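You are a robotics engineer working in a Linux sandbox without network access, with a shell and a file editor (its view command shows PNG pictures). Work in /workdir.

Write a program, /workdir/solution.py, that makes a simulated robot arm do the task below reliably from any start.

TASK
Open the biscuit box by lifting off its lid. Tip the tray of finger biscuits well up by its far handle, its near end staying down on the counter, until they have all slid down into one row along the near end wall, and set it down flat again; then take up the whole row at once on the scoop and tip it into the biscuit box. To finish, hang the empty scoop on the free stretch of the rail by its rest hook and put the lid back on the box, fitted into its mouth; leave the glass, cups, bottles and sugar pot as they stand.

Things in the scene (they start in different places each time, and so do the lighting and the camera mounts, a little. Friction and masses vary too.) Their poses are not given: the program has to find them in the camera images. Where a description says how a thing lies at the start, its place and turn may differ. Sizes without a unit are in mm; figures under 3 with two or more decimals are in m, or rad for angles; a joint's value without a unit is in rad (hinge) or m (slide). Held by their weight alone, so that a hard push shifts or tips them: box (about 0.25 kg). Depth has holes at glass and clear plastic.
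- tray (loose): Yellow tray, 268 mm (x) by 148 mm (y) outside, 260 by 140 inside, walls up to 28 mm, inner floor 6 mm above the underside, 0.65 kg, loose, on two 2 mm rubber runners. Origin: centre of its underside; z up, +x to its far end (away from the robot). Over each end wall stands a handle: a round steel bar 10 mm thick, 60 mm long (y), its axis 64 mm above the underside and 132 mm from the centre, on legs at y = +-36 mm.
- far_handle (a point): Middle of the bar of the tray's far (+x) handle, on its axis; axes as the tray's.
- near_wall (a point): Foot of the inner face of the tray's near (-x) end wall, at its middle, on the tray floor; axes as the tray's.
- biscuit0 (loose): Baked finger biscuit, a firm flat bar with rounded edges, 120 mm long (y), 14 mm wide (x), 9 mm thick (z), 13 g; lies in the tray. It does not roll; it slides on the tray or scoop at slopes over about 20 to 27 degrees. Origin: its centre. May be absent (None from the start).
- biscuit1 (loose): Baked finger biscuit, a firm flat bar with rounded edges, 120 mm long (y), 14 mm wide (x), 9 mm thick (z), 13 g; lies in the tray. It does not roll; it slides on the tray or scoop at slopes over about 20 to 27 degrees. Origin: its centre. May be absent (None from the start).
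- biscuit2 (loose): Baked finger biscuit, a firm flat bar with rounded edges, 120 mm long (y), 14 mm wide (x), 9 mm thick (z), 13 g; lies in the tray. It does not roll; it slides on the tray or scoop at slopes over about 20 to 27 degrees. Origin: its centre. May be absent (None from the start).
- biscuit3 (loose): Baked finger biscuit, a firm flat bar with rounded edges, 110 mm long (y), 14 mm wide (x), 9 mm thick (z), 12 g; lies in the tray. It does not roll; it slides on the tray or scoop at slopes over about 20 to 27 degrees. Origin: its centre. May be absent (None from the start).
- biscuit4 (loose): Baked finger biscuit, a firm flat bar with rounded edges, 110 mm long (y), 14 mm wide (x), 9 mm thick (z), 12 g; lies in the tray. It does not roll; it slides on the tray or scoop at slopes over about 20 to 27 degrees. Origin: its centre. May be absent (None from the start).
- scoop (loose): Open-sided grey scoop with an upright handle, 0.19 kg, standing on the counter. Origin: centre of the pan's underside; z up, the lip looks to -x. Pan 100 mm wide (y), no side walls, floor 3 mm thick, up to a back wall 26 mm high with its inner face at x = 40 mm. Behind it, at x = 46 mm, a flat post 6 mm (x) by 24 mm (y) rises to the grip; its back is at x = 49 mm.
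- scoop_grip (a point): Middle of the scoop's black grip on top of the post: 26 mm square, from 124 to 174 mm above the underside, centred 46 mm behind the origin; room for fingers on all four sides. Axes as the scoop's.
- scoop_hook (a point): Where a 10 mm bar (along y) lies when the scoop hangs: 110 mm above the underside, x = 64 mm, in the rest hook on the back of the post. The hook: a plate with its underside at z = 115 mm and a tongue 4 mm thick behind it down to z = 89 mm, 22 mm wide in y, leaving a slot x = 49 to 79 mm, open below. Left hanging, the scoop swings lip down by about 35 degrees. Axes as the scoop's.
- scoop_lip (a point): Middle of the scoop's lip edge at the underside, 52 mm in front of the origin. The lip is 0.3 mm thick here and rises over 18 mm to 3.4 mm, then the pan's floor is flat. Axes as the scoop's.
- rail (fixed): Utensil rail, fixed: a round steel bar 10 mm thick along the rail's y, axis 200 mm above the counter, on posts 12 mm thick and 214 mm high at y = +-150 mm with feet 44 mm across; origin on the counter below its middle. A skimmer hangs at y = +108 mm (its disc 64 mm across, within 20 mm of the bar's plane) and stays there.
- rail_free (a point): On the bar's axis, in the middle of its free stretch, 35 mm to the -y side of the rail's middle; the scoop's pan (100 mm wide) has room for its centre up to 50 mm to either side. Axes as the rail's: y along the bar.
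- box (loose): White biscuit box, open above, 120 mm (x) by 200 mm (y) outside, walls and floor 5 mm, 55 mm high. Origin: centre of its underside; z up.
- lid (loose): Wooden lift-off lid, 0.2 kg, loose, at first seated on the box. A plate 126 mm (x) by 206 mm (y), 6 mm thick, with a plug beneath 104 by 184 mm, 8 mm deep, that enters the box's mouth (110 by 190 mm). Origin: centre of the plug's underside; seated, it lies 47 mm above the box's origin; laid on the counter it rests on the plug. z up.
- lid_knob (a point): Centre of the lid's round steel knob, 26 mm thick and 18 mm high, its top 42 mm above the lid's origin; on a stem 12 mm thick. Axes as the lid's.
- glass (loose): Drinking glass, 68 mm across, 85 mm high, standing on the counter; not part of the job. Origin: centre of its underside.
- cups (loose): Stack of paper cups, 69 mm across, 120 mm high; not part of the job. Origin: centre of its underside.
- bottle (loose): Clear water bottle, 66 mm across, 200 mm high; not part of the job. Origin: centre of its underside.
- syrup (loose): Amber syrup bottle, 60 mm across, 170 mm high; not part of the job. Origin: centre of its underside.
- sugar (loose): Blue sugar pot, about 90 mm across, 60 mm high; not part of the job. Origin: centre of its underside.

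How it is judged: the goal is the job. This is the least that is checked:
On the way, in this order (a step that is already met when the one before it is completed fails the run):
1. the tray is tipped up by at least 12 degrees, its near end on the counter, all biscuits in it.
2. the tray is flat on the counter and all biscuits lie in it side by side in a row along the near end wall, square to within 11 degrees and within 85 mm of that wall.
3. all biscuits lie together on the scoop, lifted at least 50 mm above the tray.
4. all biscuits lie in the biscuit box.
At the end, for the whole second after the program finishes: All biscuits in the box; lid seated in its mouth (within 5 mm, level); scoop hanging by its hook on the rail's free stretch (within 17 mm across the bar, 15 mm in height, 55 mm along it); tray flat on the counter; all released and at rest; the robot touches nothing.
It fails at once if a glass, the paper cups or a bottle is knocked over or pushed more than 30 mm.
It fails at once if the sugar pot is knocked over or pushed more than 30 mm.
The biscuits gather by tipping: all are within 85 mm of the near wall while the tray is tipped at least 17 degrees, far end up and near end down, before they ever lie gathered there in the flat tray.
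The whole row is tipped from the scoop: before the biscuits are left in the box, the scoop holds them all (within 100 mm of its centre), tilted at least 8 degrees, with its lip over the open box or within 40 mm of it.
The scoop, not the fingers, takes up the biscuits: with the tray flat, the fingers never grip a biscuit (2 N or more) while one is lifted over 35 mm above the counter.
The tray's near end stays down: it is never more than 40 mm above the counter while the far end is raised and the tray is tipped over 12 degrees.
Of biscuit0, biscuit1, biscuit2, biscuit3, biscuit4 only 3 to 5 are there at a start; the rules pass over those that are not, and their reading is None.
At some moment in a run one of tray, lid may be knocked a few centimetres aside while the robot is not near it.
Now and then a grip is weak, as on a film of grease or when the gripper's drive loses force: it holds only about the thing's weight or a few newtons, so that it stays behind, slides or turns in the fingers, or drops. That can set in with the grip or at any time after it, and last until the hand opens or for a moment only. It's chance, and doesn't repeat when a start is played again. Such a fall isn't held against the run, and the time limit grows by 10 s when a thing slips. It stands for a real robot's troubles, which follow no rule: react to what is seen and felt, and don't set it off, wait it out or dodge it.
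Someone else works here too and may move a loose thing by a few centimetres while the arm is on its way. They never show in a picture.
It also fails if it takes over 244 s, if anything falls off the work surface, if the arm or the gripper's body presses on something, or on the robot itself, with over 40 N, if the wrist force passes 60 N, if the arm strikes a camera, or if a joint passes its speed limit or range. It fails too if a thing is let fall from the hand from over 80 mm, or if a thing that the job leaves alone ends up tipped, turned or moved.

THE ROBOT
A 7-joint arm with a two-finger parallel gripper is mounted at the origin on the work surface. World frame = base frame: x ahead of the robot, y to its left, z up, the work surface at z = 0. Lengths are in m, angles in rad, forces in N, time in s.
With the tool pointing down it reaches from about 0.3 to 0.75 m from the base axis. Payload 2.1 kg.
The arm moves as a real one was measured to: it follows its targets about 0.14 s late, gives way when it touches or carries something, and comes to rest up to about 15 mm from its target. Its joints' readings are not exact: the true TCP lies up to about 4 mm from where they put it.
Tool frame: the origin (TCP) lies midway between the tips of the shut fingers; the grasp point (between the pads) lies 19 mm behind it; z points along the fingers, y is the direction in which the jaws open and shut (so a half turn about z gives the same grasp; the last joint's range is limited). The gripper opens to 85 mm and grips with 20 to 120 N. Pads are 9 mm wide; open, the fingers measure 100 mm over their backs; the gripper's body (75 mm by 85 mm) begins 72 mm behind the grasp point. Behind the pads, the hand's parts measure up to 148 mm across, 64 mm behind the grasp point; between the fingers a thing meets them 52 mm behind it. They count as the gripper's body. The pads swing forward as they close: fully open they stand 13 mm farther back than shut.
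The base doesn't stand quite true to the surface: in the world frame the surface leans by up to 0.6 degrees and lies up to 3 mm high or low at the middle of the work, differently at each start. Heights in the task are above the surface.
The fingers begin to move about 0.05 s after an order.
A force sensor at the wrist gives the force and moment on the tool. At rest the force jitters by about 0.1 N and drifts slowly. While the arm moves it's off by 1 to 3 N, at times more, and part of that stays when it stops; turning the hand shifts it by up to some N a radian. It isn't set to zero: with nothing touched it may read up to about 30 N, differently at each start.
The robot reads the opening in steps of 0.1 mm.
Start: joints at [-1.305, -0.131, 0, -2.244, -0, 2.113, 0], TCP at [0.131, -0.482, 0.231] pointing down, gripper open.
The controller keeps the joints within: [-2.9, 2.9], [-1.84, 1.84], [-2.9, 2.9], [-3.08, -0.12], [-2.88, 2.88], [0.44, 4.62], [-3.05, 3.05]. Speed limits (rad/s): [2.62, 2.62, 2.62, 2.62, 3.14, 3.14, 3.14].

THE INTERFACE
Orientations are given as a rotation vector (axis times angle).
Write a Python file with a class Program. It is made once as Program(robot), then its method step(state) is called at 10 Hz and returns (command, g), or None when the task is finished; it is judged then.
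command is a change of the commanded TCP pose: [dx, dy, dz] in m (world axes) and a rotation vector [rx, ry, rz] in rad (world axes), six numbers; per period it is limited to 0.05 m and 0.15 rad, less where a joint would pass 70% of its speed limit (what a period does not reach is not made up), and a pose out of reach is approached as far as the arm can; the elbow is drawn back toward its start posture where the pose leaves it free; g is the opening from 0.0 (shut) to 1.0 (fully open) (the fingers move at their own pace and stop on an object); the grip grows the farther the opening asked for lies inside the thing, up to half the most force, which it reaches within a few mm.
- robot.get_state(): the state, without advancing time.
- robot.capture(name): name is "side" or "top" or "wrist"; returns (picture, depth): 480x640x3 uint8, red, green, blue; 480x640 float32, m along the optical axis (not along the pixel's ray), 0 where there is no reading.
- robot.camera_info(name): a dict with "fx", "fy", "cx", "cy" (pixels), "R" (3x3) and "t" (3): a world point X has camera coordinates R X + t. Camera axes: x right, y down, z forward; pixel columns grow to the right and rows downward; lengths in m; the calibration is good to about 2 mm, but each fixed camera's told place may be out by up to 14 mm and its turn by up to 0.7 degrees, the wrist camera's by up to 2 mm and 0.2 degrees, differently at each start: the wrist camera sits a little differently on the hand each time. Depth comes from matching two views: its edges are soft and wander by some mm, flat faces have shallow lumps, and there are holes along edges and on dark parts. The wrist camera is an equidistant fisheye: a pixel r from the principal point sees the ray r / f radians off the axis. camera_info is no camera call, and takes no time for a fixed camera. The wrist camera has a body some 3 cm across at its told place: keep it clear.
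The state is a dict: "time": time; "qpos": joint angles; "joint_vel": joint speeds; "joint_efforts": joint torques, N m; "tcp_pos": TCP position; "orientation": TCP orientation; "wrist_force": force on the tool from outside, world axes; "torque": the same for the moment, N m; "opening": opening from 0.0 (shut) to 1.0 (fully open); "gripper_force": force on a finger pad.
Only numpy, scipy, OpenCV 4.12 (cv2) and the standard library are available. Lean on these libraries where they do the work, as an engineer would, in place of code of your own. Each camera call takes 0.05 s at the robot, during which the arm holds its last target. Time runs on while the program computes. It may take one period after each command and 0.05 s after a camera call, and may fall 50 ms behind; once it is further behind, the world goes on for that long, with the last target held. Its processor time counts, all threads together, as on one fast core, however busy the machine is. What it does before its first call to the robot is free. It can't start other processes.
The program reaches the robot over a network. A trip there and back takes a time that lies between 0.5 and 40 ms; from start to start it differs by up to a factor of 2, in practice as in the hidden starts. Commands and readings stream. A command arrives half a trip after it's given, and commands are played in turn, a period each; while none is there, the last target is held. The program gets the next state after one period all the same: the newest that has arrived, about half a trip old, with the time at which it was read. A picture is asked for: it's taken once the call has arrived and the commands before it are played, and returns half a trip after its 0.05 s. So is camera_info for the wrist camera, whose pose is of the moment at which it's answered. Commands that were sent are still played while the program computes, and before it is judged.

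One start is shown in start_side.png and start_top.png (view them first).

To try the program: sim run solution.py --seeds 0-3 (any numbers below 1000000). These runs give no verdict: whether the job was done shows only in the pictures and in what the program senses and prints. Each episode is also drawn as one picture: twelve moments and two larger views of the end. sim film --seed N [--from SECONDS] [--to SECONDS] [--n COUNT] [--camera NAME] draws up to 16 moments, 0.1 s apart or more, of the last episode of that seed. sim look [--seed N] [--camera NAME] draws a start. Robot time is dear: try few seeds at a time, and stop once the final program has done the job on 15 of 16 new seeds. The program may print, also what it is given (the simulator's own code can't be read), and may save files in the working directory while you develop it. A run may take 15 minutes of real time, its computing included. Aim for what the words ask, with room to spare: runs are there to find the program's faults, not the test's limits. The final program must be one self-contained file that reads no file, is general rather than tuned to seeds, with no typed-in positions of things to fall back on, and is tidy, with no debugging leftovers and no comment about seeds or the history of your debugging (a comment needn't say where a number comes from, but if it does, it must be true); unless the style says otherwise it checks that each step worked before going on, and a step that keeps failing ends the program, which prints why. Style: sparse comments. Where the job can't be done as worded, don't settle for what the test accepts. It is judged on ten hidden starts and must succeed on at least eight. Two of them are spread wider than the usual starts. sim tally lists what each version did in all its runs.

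View /workdir/start_side.png

View /workdir/start_top.png

```bash
cd /workdir; ls -la; sim --help; sim run --help; sim film --help; sim look --help; nproc; python3 -V
```

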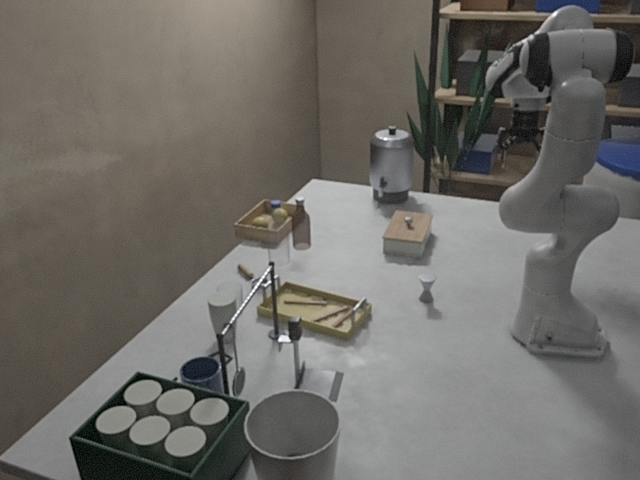

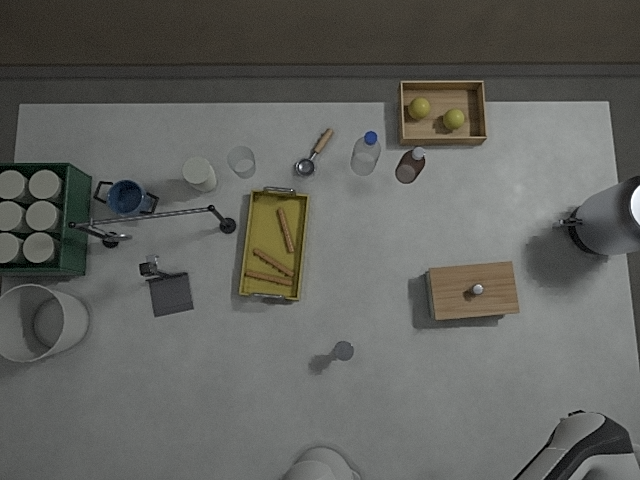

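```text
total 832
drwxr-xr-x  3 agent agent   4096 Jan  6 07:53 .
drwxr-xr-x 23 root  root    4096 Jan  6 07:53 ..
drwxr-xr-x  2 agent agent   4096 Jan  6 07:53 pics
-rw-r--r--  1 agent agent 422245 Jan  1  1970 start_side.png
-rw-r--r--  1 agent agent 413411 Jan  1  1970 start_top.png
usage: sim [-h] {run,look,film,tally} ...

positional arguments:
  {run,look,film,tally}

options:
  -h, --help            show this help message and exit
usage: sim run [-h] [--seeds SEEDS] [--film] program

positional arguments:
  program

options:
  -h, --help     show this help message and exit
  --seeds SEEDS
  --film
usage: sim film [-h] [--seed SEED] [--from START] [--to STOP] [--n N]
                [--camera CAMERA]

options:
  -h, --help       show this help message and exit
  --seed SEED
  --from START
  --to STOP
  --n N
  --camera CAMERA
usage: sim look [-h] [--seed SEED] [--camera CAMERA]

options:
  -h, --help       show this help message and exit
  --seed SEED
  --camera CAMERA
4
Python 3.13.15
```

```bash
cd /workdir; for s in 1 2 3 4 5 6 7 8; do sim look --seed $s --camera top; done; sim look --seed 1 --camera wrist; ls pics; sim tally; python3 -c "import cv2,scipy,numpy;print(cv2.__version__,scipy.__version__,numpy.__version__)"; python3 -c "import matplotlib"
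```

```text
picture: /workdir/pics/look_1.png
picture: /workdir/pics/look_2.png
picture: /workdir/pics/look_3.png
picture: /workdir/pics/look_4.png
picture: /workdir/pics/look_5.png
picture: /workdir/pics/look_6.png
picture: /workdir/pics/look_7.png
picture: /workdir/pics/look_8.png
picture: /workdir/pics/look_9.png
look_1.png
look_2.png
look_3.png
look_4.png
look_5.png
look_6.png
look_7.png
look_8.png
look_9.png
no runs yet
4.12.0 1.16.1 2.3.5
Traceback (most recent call last):
  File "<string>", line 1, in <module>
    import matplotlib
ModuleNotFoundError: No module named 'matplotlib'
```

```bash
cd /workdir; python3 -c "
import cv2,numpy as np
I=[cv2.imread(f'pics/look_{i}.png') for i in range(1,10)]
print([i.shape for i in I])
cv2.imwrite('m.png',np.vstack([np.hstack(I[i*3:i*3+3]) for i in range(3)]))"
```

View /workdir/m.png

```text
[(480, 640, 3), (480, 640, 3), (480, 640, 3), (480, 640, 3), (480, 640, 3), (480, 640, 3), (480, 640, 3), (480, 640, 3), (480, 640, 3)]
```

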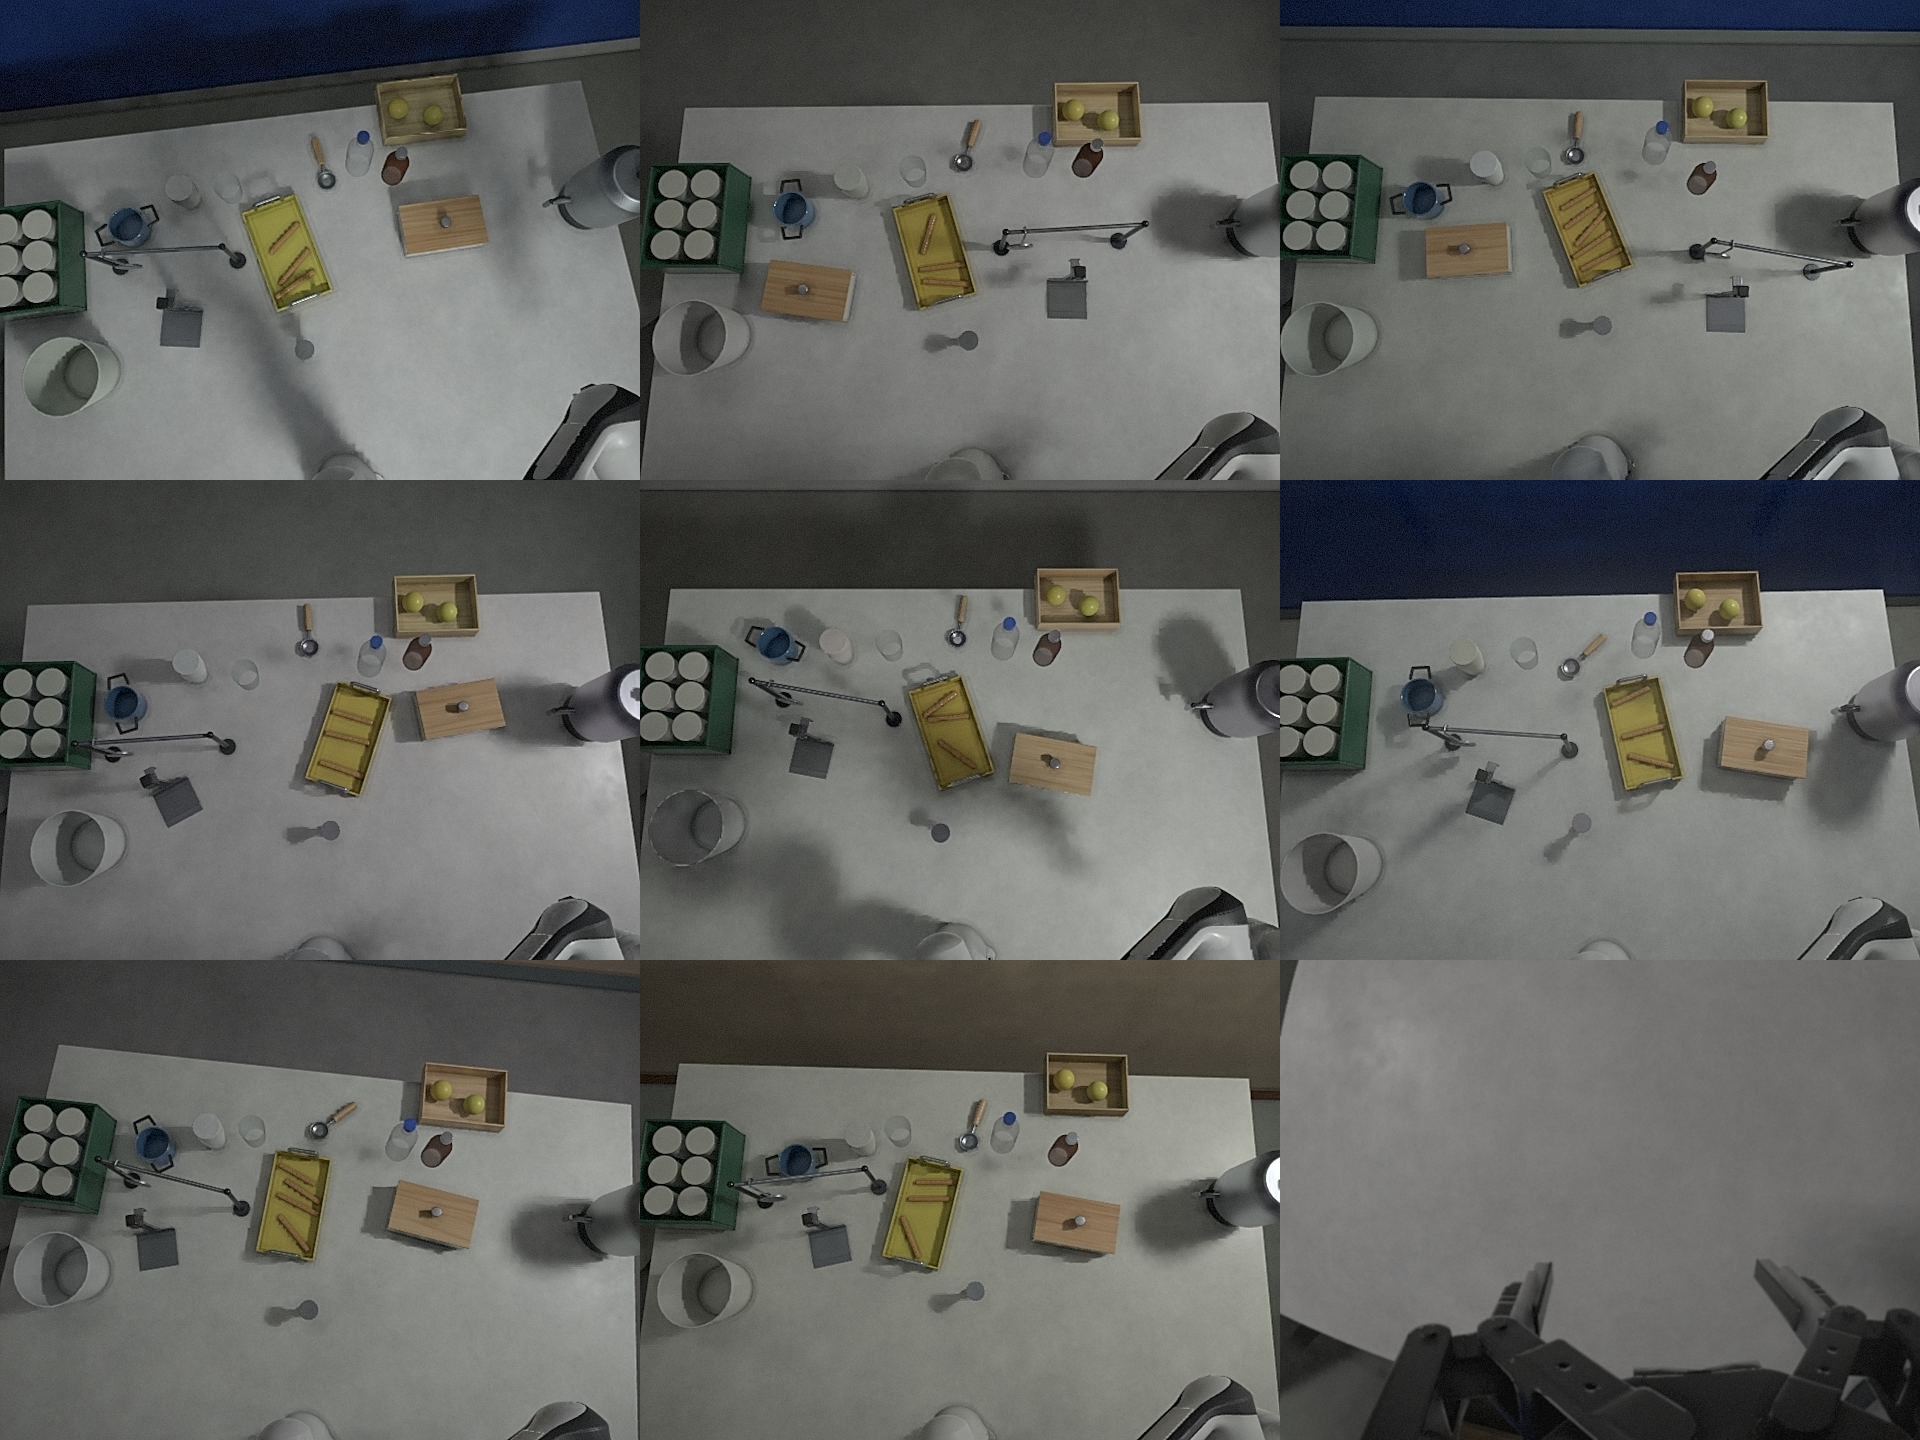

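```bash
cd /workdir; mkdir -p d; cat > probe.py <<'E'
import numpy as np, pickle, time
from scipy.spatial.transform import Rotation as Ro
class Program:
    def __init__(s,robot):
        s.r=robot; s.st=robot.get_state(); s.p=np.array(s.st['tcp_pos']); s.R=Ro.from_rotvec(s.st['orientation']); s.g=1.; s.gen=s.run(); s.caps=[]; s.log=[]
        print(s.st, s.R.as_matrix().round(3))
    def step(s,st):
        s.st=st; s.log.append((st,s.p.copy(),s.R.as_rotvec()))
        return next(s.gen,None)
    def cap(s,n):
        im,d=s.r.capture(n); ci=s.r.camera_info(n); s.caps.append((n,im,d,ci,s.r.get_state()))
        if n=='wrist':
            R=np.array(ci['R']); c=-R.T@np.array(ci['t']); T=Ro.from_rotvec(s.st['orientation']).as_matrix()
            print('cam in tool',(T.T@(c-s.st['tcp_pos'])).round(4),(T.T@R.T).round(3).tolist(),ci['fx'],ci['cx'],ci['cy'])
        else: print(n,ci)
    def move(s,p,R,T):
        n=int(T*10); p0=s.p.copy(); R0=s.R; rv=(R*R0.inv()).as_rotvec()
        for i in range(1,n+1):
            u=i/n; u=u*u*(3-2*u); q=p0+(np.array(p)-p0)*u; Q=Ro.from_rotvec(rv*u)*R0
            c=np.r_[q-s.p,(Q*s.R.inv()).as_rotvec()]; s.p=q; s.R=Q
            yield c,s.g
        for i in range(10): yield np.zeros(6),s.g
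        print('err',((s.st['tcp_pos']-s.p)*1e3).round(1),np.degrees((Ro.from_rotvec(s.st['orientation'])*s.R.inv()).as_rotvec()).round(2),np.round(s.st['qpos'],2),np.round(s.st['wrist_force'],1))
    def run(s):
        for n in('top','side','wrist'): s.cap(n)
        R0=s.R
        for p,a in [((.42,-.3,.33),0),((.45,-.3,.25),1.3),((.48,0,.3),1.3),((.42,.3,.33),1.3),((.42,.3,.33),2.87),((.5,0,.25),2.87)]:
            yield from s.move(p,Ro.from_rotvec([0,0,a])*R0,2.5); s.cap('wrist')
        pickle.dump((s.caps,s.log),open('d/probe_%d.pkl'%(time.time()*1000%1e7),'wb'))
E
sim run probe.py --seeds 1-2; ls d
```

```text
seed 1: ran (22.77 s)
  peaks (forces smoothed over 0.04 s; joint_speed as a share of its limit): {'wrist_N': 0.57, 'joint_speed': 0.29}
  printed:
    {'time': 0.0, 'qpos': array([-1.30499934e+00, -1.31839290e-01,  5.79777685e-07, -2.24410660e+00,
            7.34281800e-07,  2.11247055e+00, -1.20031719e-06]), 'joint_vel': array([-6.83623539e-04,  4.68753354e-04,  9.71022277e-04,  4.14159134e-04,
            4.37581641e-04, -3.41548777e-05,  1.07897545e-04]), 'joint_efforts': array([ 2.06883318e-01, -2.62649322e+01,  1.38754538e-01,  2.32184041e+01,
            6.96472601e-01,  2.42715325e+00, -1.31530086e-02]), 'tcp_pos': array([ 0.13131167, -0.48233904,  0.23148084]), 'orientation': array([ 2.49611433e+00, -1.90741842e+00,  2.54181552e-04]), 'wrist_force': array([  2.5311798 , -15.51064836,  -7.11682976]), 'torque': array([ 0.04413312, -0.02399135,  0.05130534]), 'gripper_force': 0.0, 'opening': 0.999519906323185} [[ 0.263 -0.965  0.   ]
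     [-0.965 -0.263 -0.   ]
     [ 0.    -0.    -1.   ]]
    top {'fx': 490.8338009458184, 'fy': 490.8338009458184, 'cx': 322.81978164625184, 'cy': 235.2146648470823, 'R': array([[-0.12818005, -0.99173825, -0.00501183],
           [-0.97396147,  0.12683209, -0.18791668],
           [ 0.18699982, -0.01920584, -0.98217219]]), 't': array([0.0663437 , 0.58067937, 1.16177966])}
    side {'fx': 617.2125442828188, 'fy': 617.2125442828188, 'cx': 323.2150768362424, 'cy': 244.96859977164277, 'R': array([[-0.92530874, -0.37911393,  0.00873814],
           [-0.18266096,  0.42539306, -0.88638351],
           [ 0.33232319, -0.82177453, -0.46286923]]), 't': array([0.50959228, 0.23211854, 1.53202531])}
    cam in tool [-0.0705  0.0245 -0.1723] [[0.001, 0.968, 0.252], [-1.0, 0.001, -0.001], [-0.001, -0.252, 0.968]] 421.4105446986428 320.32307466542295 238.62285105562012
    err [-2.7  2.9 -3.3] [-0.03 -0.64  0.76] [-0.84 -0.17  0.2  -2.03  0.04  1.88  0.64] [  2.6 -15.3  -7.3]
    cam in tool [-0.0706  0.0245 -0.1723] [[0.001, 0.968, 0.251], [-1.0, 0.002, -0.001], [-0.001, -0.251, 0.968]] 421.4105446986428 320.32307466542295 238.62285105562012
    err [0.7 4.  1. ] [ 0.86 -0.03 -0.96] [-0.64 -0.03  0.06 -2.07  0.02  2.03 -0.57] [  2.9 -13.8  -7.1]
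    cam in tool [-0.0705  0.0245 -0.1723] [[0.001, 0.968, 0.252], [-1.0, 0.001, -0.001], [-0.001, -0.252, 0.968]] 421.4105446986428 320.32307466542295 238.62285105562012
    err [ 3.5 -1.2 -7.7] [0.2  0.05 0.8 ] [-0.19 -0.23  0.18 -2.19  0.05  1.96 -0.05] [  3.1 -13.7  -7.2]
    cam in tool [-0.0706  0.0245 -0.1723] [[0.001, 0.968, 0.252], [-1.0, 0.002, -0.001], [-0.002, -0.252, 0.968]] 421.4105446986428 320.32307466542295 238.62285105562012
    err [-2.4 -1.3 -4.1] [0.96 0.08 0.6 ] [ 0.37 -0.16  0.23 -2.03  0.05  1.88  0.57] [  3.2 -13.7  -7.1]
    cam in tool [-0.0705  0.0245 -0.1723] [[0.001, 0.968, 0.252], [-1.0, 0.001, -0.001], [-0.001, -0.252, 0.968]] 421.4105446986428 320.32307466542295 238.62285105562012
    err [-3.3 -0.3 -4.3] [ 0.85  0.12 -1.04] [ 0.58 -0.16  0.03 -2.03  0.02  1.88 -0.94] [  1.2 -12.9  -7.1]
    cam in tool [-0.0705  0.0245 -0.1723] [[0.001, 0.968, 0.252], [-1.0, 0.001, -0.001], [-0.001, -0.252, 0.968]] 421.4105446986428 320.32307466542295 238.62285105562012
    err [-2.9  2.1 -0.1] [-0.12  0.32 -0.61] [ 0.2  -0.16 -0.19 -2.22 -0.03  2.06 -1.52] [  1.3 -13.   -6.9]
    cam in tool [-0.0706  0.0245 -0.1724] [[0.001, 0.968, 0.251], [-1.0, 0.001, -0.001], [-0.001, -0.251, 0.968]] 421.4105446986428 320.32307466542295 238.62285105562012
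seed 2: ran (22.77 s)
  peaks (forces smoothed over 0.04 s; joint_speed as a share of its limit): {'wrist_N': 0.59, 'joint_speed': 0.29}
  printed:
    {'time': 0.0, 'qpos': array([-1.30499581e+00, -1.31837171e-01,  2.05137794e-05, -2.24410449e+00,
           -2.40337671e-06,  2.11247280e+00,  6.68347900e-07]), 'joint_vel': array([ 4.12415325e-04,  5.33635924e-05,  7.61576402e-04, -1.37139174e-03,
            8.25879440e-05, -9.36984779e-05,  1.03170429e-03]), 'joint_efforts': array([ -0.10773151, -26.15418216,  -0.23559833,  23.23690774,
             0.68306909,   2.43190918,  -0.02879415]), 'tcp_pos': array([ 0.13132236, -0.48233753,  0.23148095]), 'orientation': array([ 2.49613187e+00, -1.90738628e+00,  2.51920204e-04]), 'wrist_force': array([ -0.62767782,  -6.07430887, -23.64976928]), 'torque': array([ 0.10995381, -0.35678524,  0.08739206]), 'gripper_force': 0.0, 'opening': 0.999519906323185} [[ 0.263 -0.965  0.   ]
     [-0.965 -0.263 -0.   ]
     [ 0.     0.    -1.   ]]
    top {'fx': 490.8338009458184, 'fy': 490.8338009458184, 'cx': 322.81978164625184, 'cy': 235.2146648470823, 'R': array([[ 0.00115231, -0.99920802, -0.03977449],
           [-0.9808532 ,  0.00661654, -0.1946361 ],
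           [ 0.19474512,  0.03923722, -0.98006876]]), 't': array([0.02221049, 0.58740587, 1.1659107 ])}
    side {'fx': 617.2125442828188, 'fy': 617.2125442828188, 'cx': 323.2150768362424, 'cy': 244.96859977164277, 'R': array([[-0.9131291 , -0.40762675,  0.00597242],
           [-0.19353005,  0.42054163, -0.88639205],
           [ 0.35880546, -0.81054622, -0.46289683]]), 't': array([0.5341881 , 0.24273843, 1.53812547])}
    cam in tool [-0.0705  0.0245 -0.1723] [[0.001, 0.968, 0.252], [-1.0, 0.001, -0.001], [-0.001, -0.252, 0.968]] 421.4105446986428 320.32307466542295 238.62285105562012
    err [-2.7  2.9 -3.3] [-0.03 -0.64  0.75] [-0.84 -0.17  0.2  -2.03  0.04  1.88  0.64] [ -0.5  -6.4 -23.6]
    cam in tool [-0.0705  0.0245 -0.1723] [[0.001, 0.968, 0.251], [-1.0, 0.002, -0.001], [-0.001, -0.251, 0.968]] 421.4105446986428 320.32307466542295 238.62285105562012
    err [0.7 4.  1. ] [ 0.86 -0.03 -0.97] [-0.64 -0.03  0.06 -2.07  0.02  2.03 -0.57] [ -0.7  -5.8 -23.6]
    cam in tool [-0.0705  0.0245 -0.1723] [[0.001, 0.968, 0.252], [-1.0, 0.001, -0.001], [-0.001, -0.252, 0.968]] 421.4105446986428 320.32307466542295 238.62285105562012
    err [ 3.4 -1.2 -7.7] [0.2  0.05 0.8 ] [-0.19 -0.23  0.18 -2.19  0.05  1.96 -0.05] [ -0.6  -5.5 -23.8]
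    cam in tool [-0.0706  0.0245 -0.1723] [[0.001, 0.968, 0.252], [-1.0, 0.002, -0.001], [-0.002, -0.252, 0.968]] 421.4105446986428 320.32307466542295 238.62285105562012
    err [-2.4 -1.4 -4.1] [0.96 0.08 0.59] [ 0.37 -0.16  0.23 -2.03  0.05  1.88  0.57] [ -0.5  -5.6 -23.8]
    cam in tool [-0.0705  0.0245 -0.1723] [[0.001, 0.968, 0.252], [-1.0, 0.001, -0.001], [-0.001, -0.252, 0.968]] 421.4105446986428 320.32307466542295 238.62285105562012
    err [-3.3 -0.3 -4.3] [ 0.85  0.12 -1.04] [ 0.58 -0.16  0.03 -2.03  0.02  1.88 -0.94] [ -1.4  -5.6 -23.7]
    cam in tool [-0.0705  0.0245 -0.1723] [[0.001, 0.968, 0.252], [-1.0, 0.001, -0.001], [-0.001, -0.252, 0.968]] 421.4105446986428 320.32307466542295 238.62285105562012
    err [-2.9  2.1 -0.1] [-0.12  0.32 -0.61] [ 0.2  -0.16 -0.19 -2.22 -0.03  2.06 -1.52] [ -1.4  -5.4 -23.6]
    cam in tool [-0.0706  0.0245 -0.1724] [[0.001, 0.968, 0.251], [-1.0, 0.001, -0.001], [-0.001, -0.251, 0.968]] 421.4105446986428 320.32307466542295 238.62285105562012
seed 1 drawn, picture: /workdir/pics/film_2_1.png
seed 2 drawn, picture: /workdir/pics/film_2_2.png
2 run
probe_2144545.pkl
probe_2147817.pkl
```

```bash
cd /workdir; cat > geo.py <<'E'
import numpy as np,cv2
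def cloud(n,d,ci):
    v,u=np.mgrid[:480,:640]; x=(u-ci['cx'])/ci['fx']; y=(v-ci['cy'])/ci['fy']
    if n=='wrist':
        r=np.hypot(x,y)+1e-9; k=np.tan(np.minimum(r,1.5))/r; x=x*k;y=y*k
    P=np.dstack([x*d,y*d,d]); return (P-ci['t'])@ci['R']
def hcol(z,d,m=.2):
    c=cv2.applyColorMap(np.clip((z+.01)/m*255,0,255).astype('u1'),cv2.COLORMAP_TURBO); c[d==0]=0; return c
E
python3 -c "
import pickle,glob
from geo import *
for k,f in enumerate(sorted(glob.glob('d/probe*'))):
  caps,log=pickle.load(open(f,'rb'))
  rows=[np.hstack([im[...,::-1],hcol(cloud(n,d,ci)[...,2],d,.1 if n=='wrist' else .2)]) for n,im,d,ci,st in caps]
  rows=[rows[i] for i in (0,1,3,4,5,6,7,8)]
  cv2.imwrite(f'm{k}.png',np.hstack([np.vstack(rows[:4]),np.vstack(rows[4:])]))
"
```

View /workdir/m0.png

View /workdir/pics/film_2_1.png

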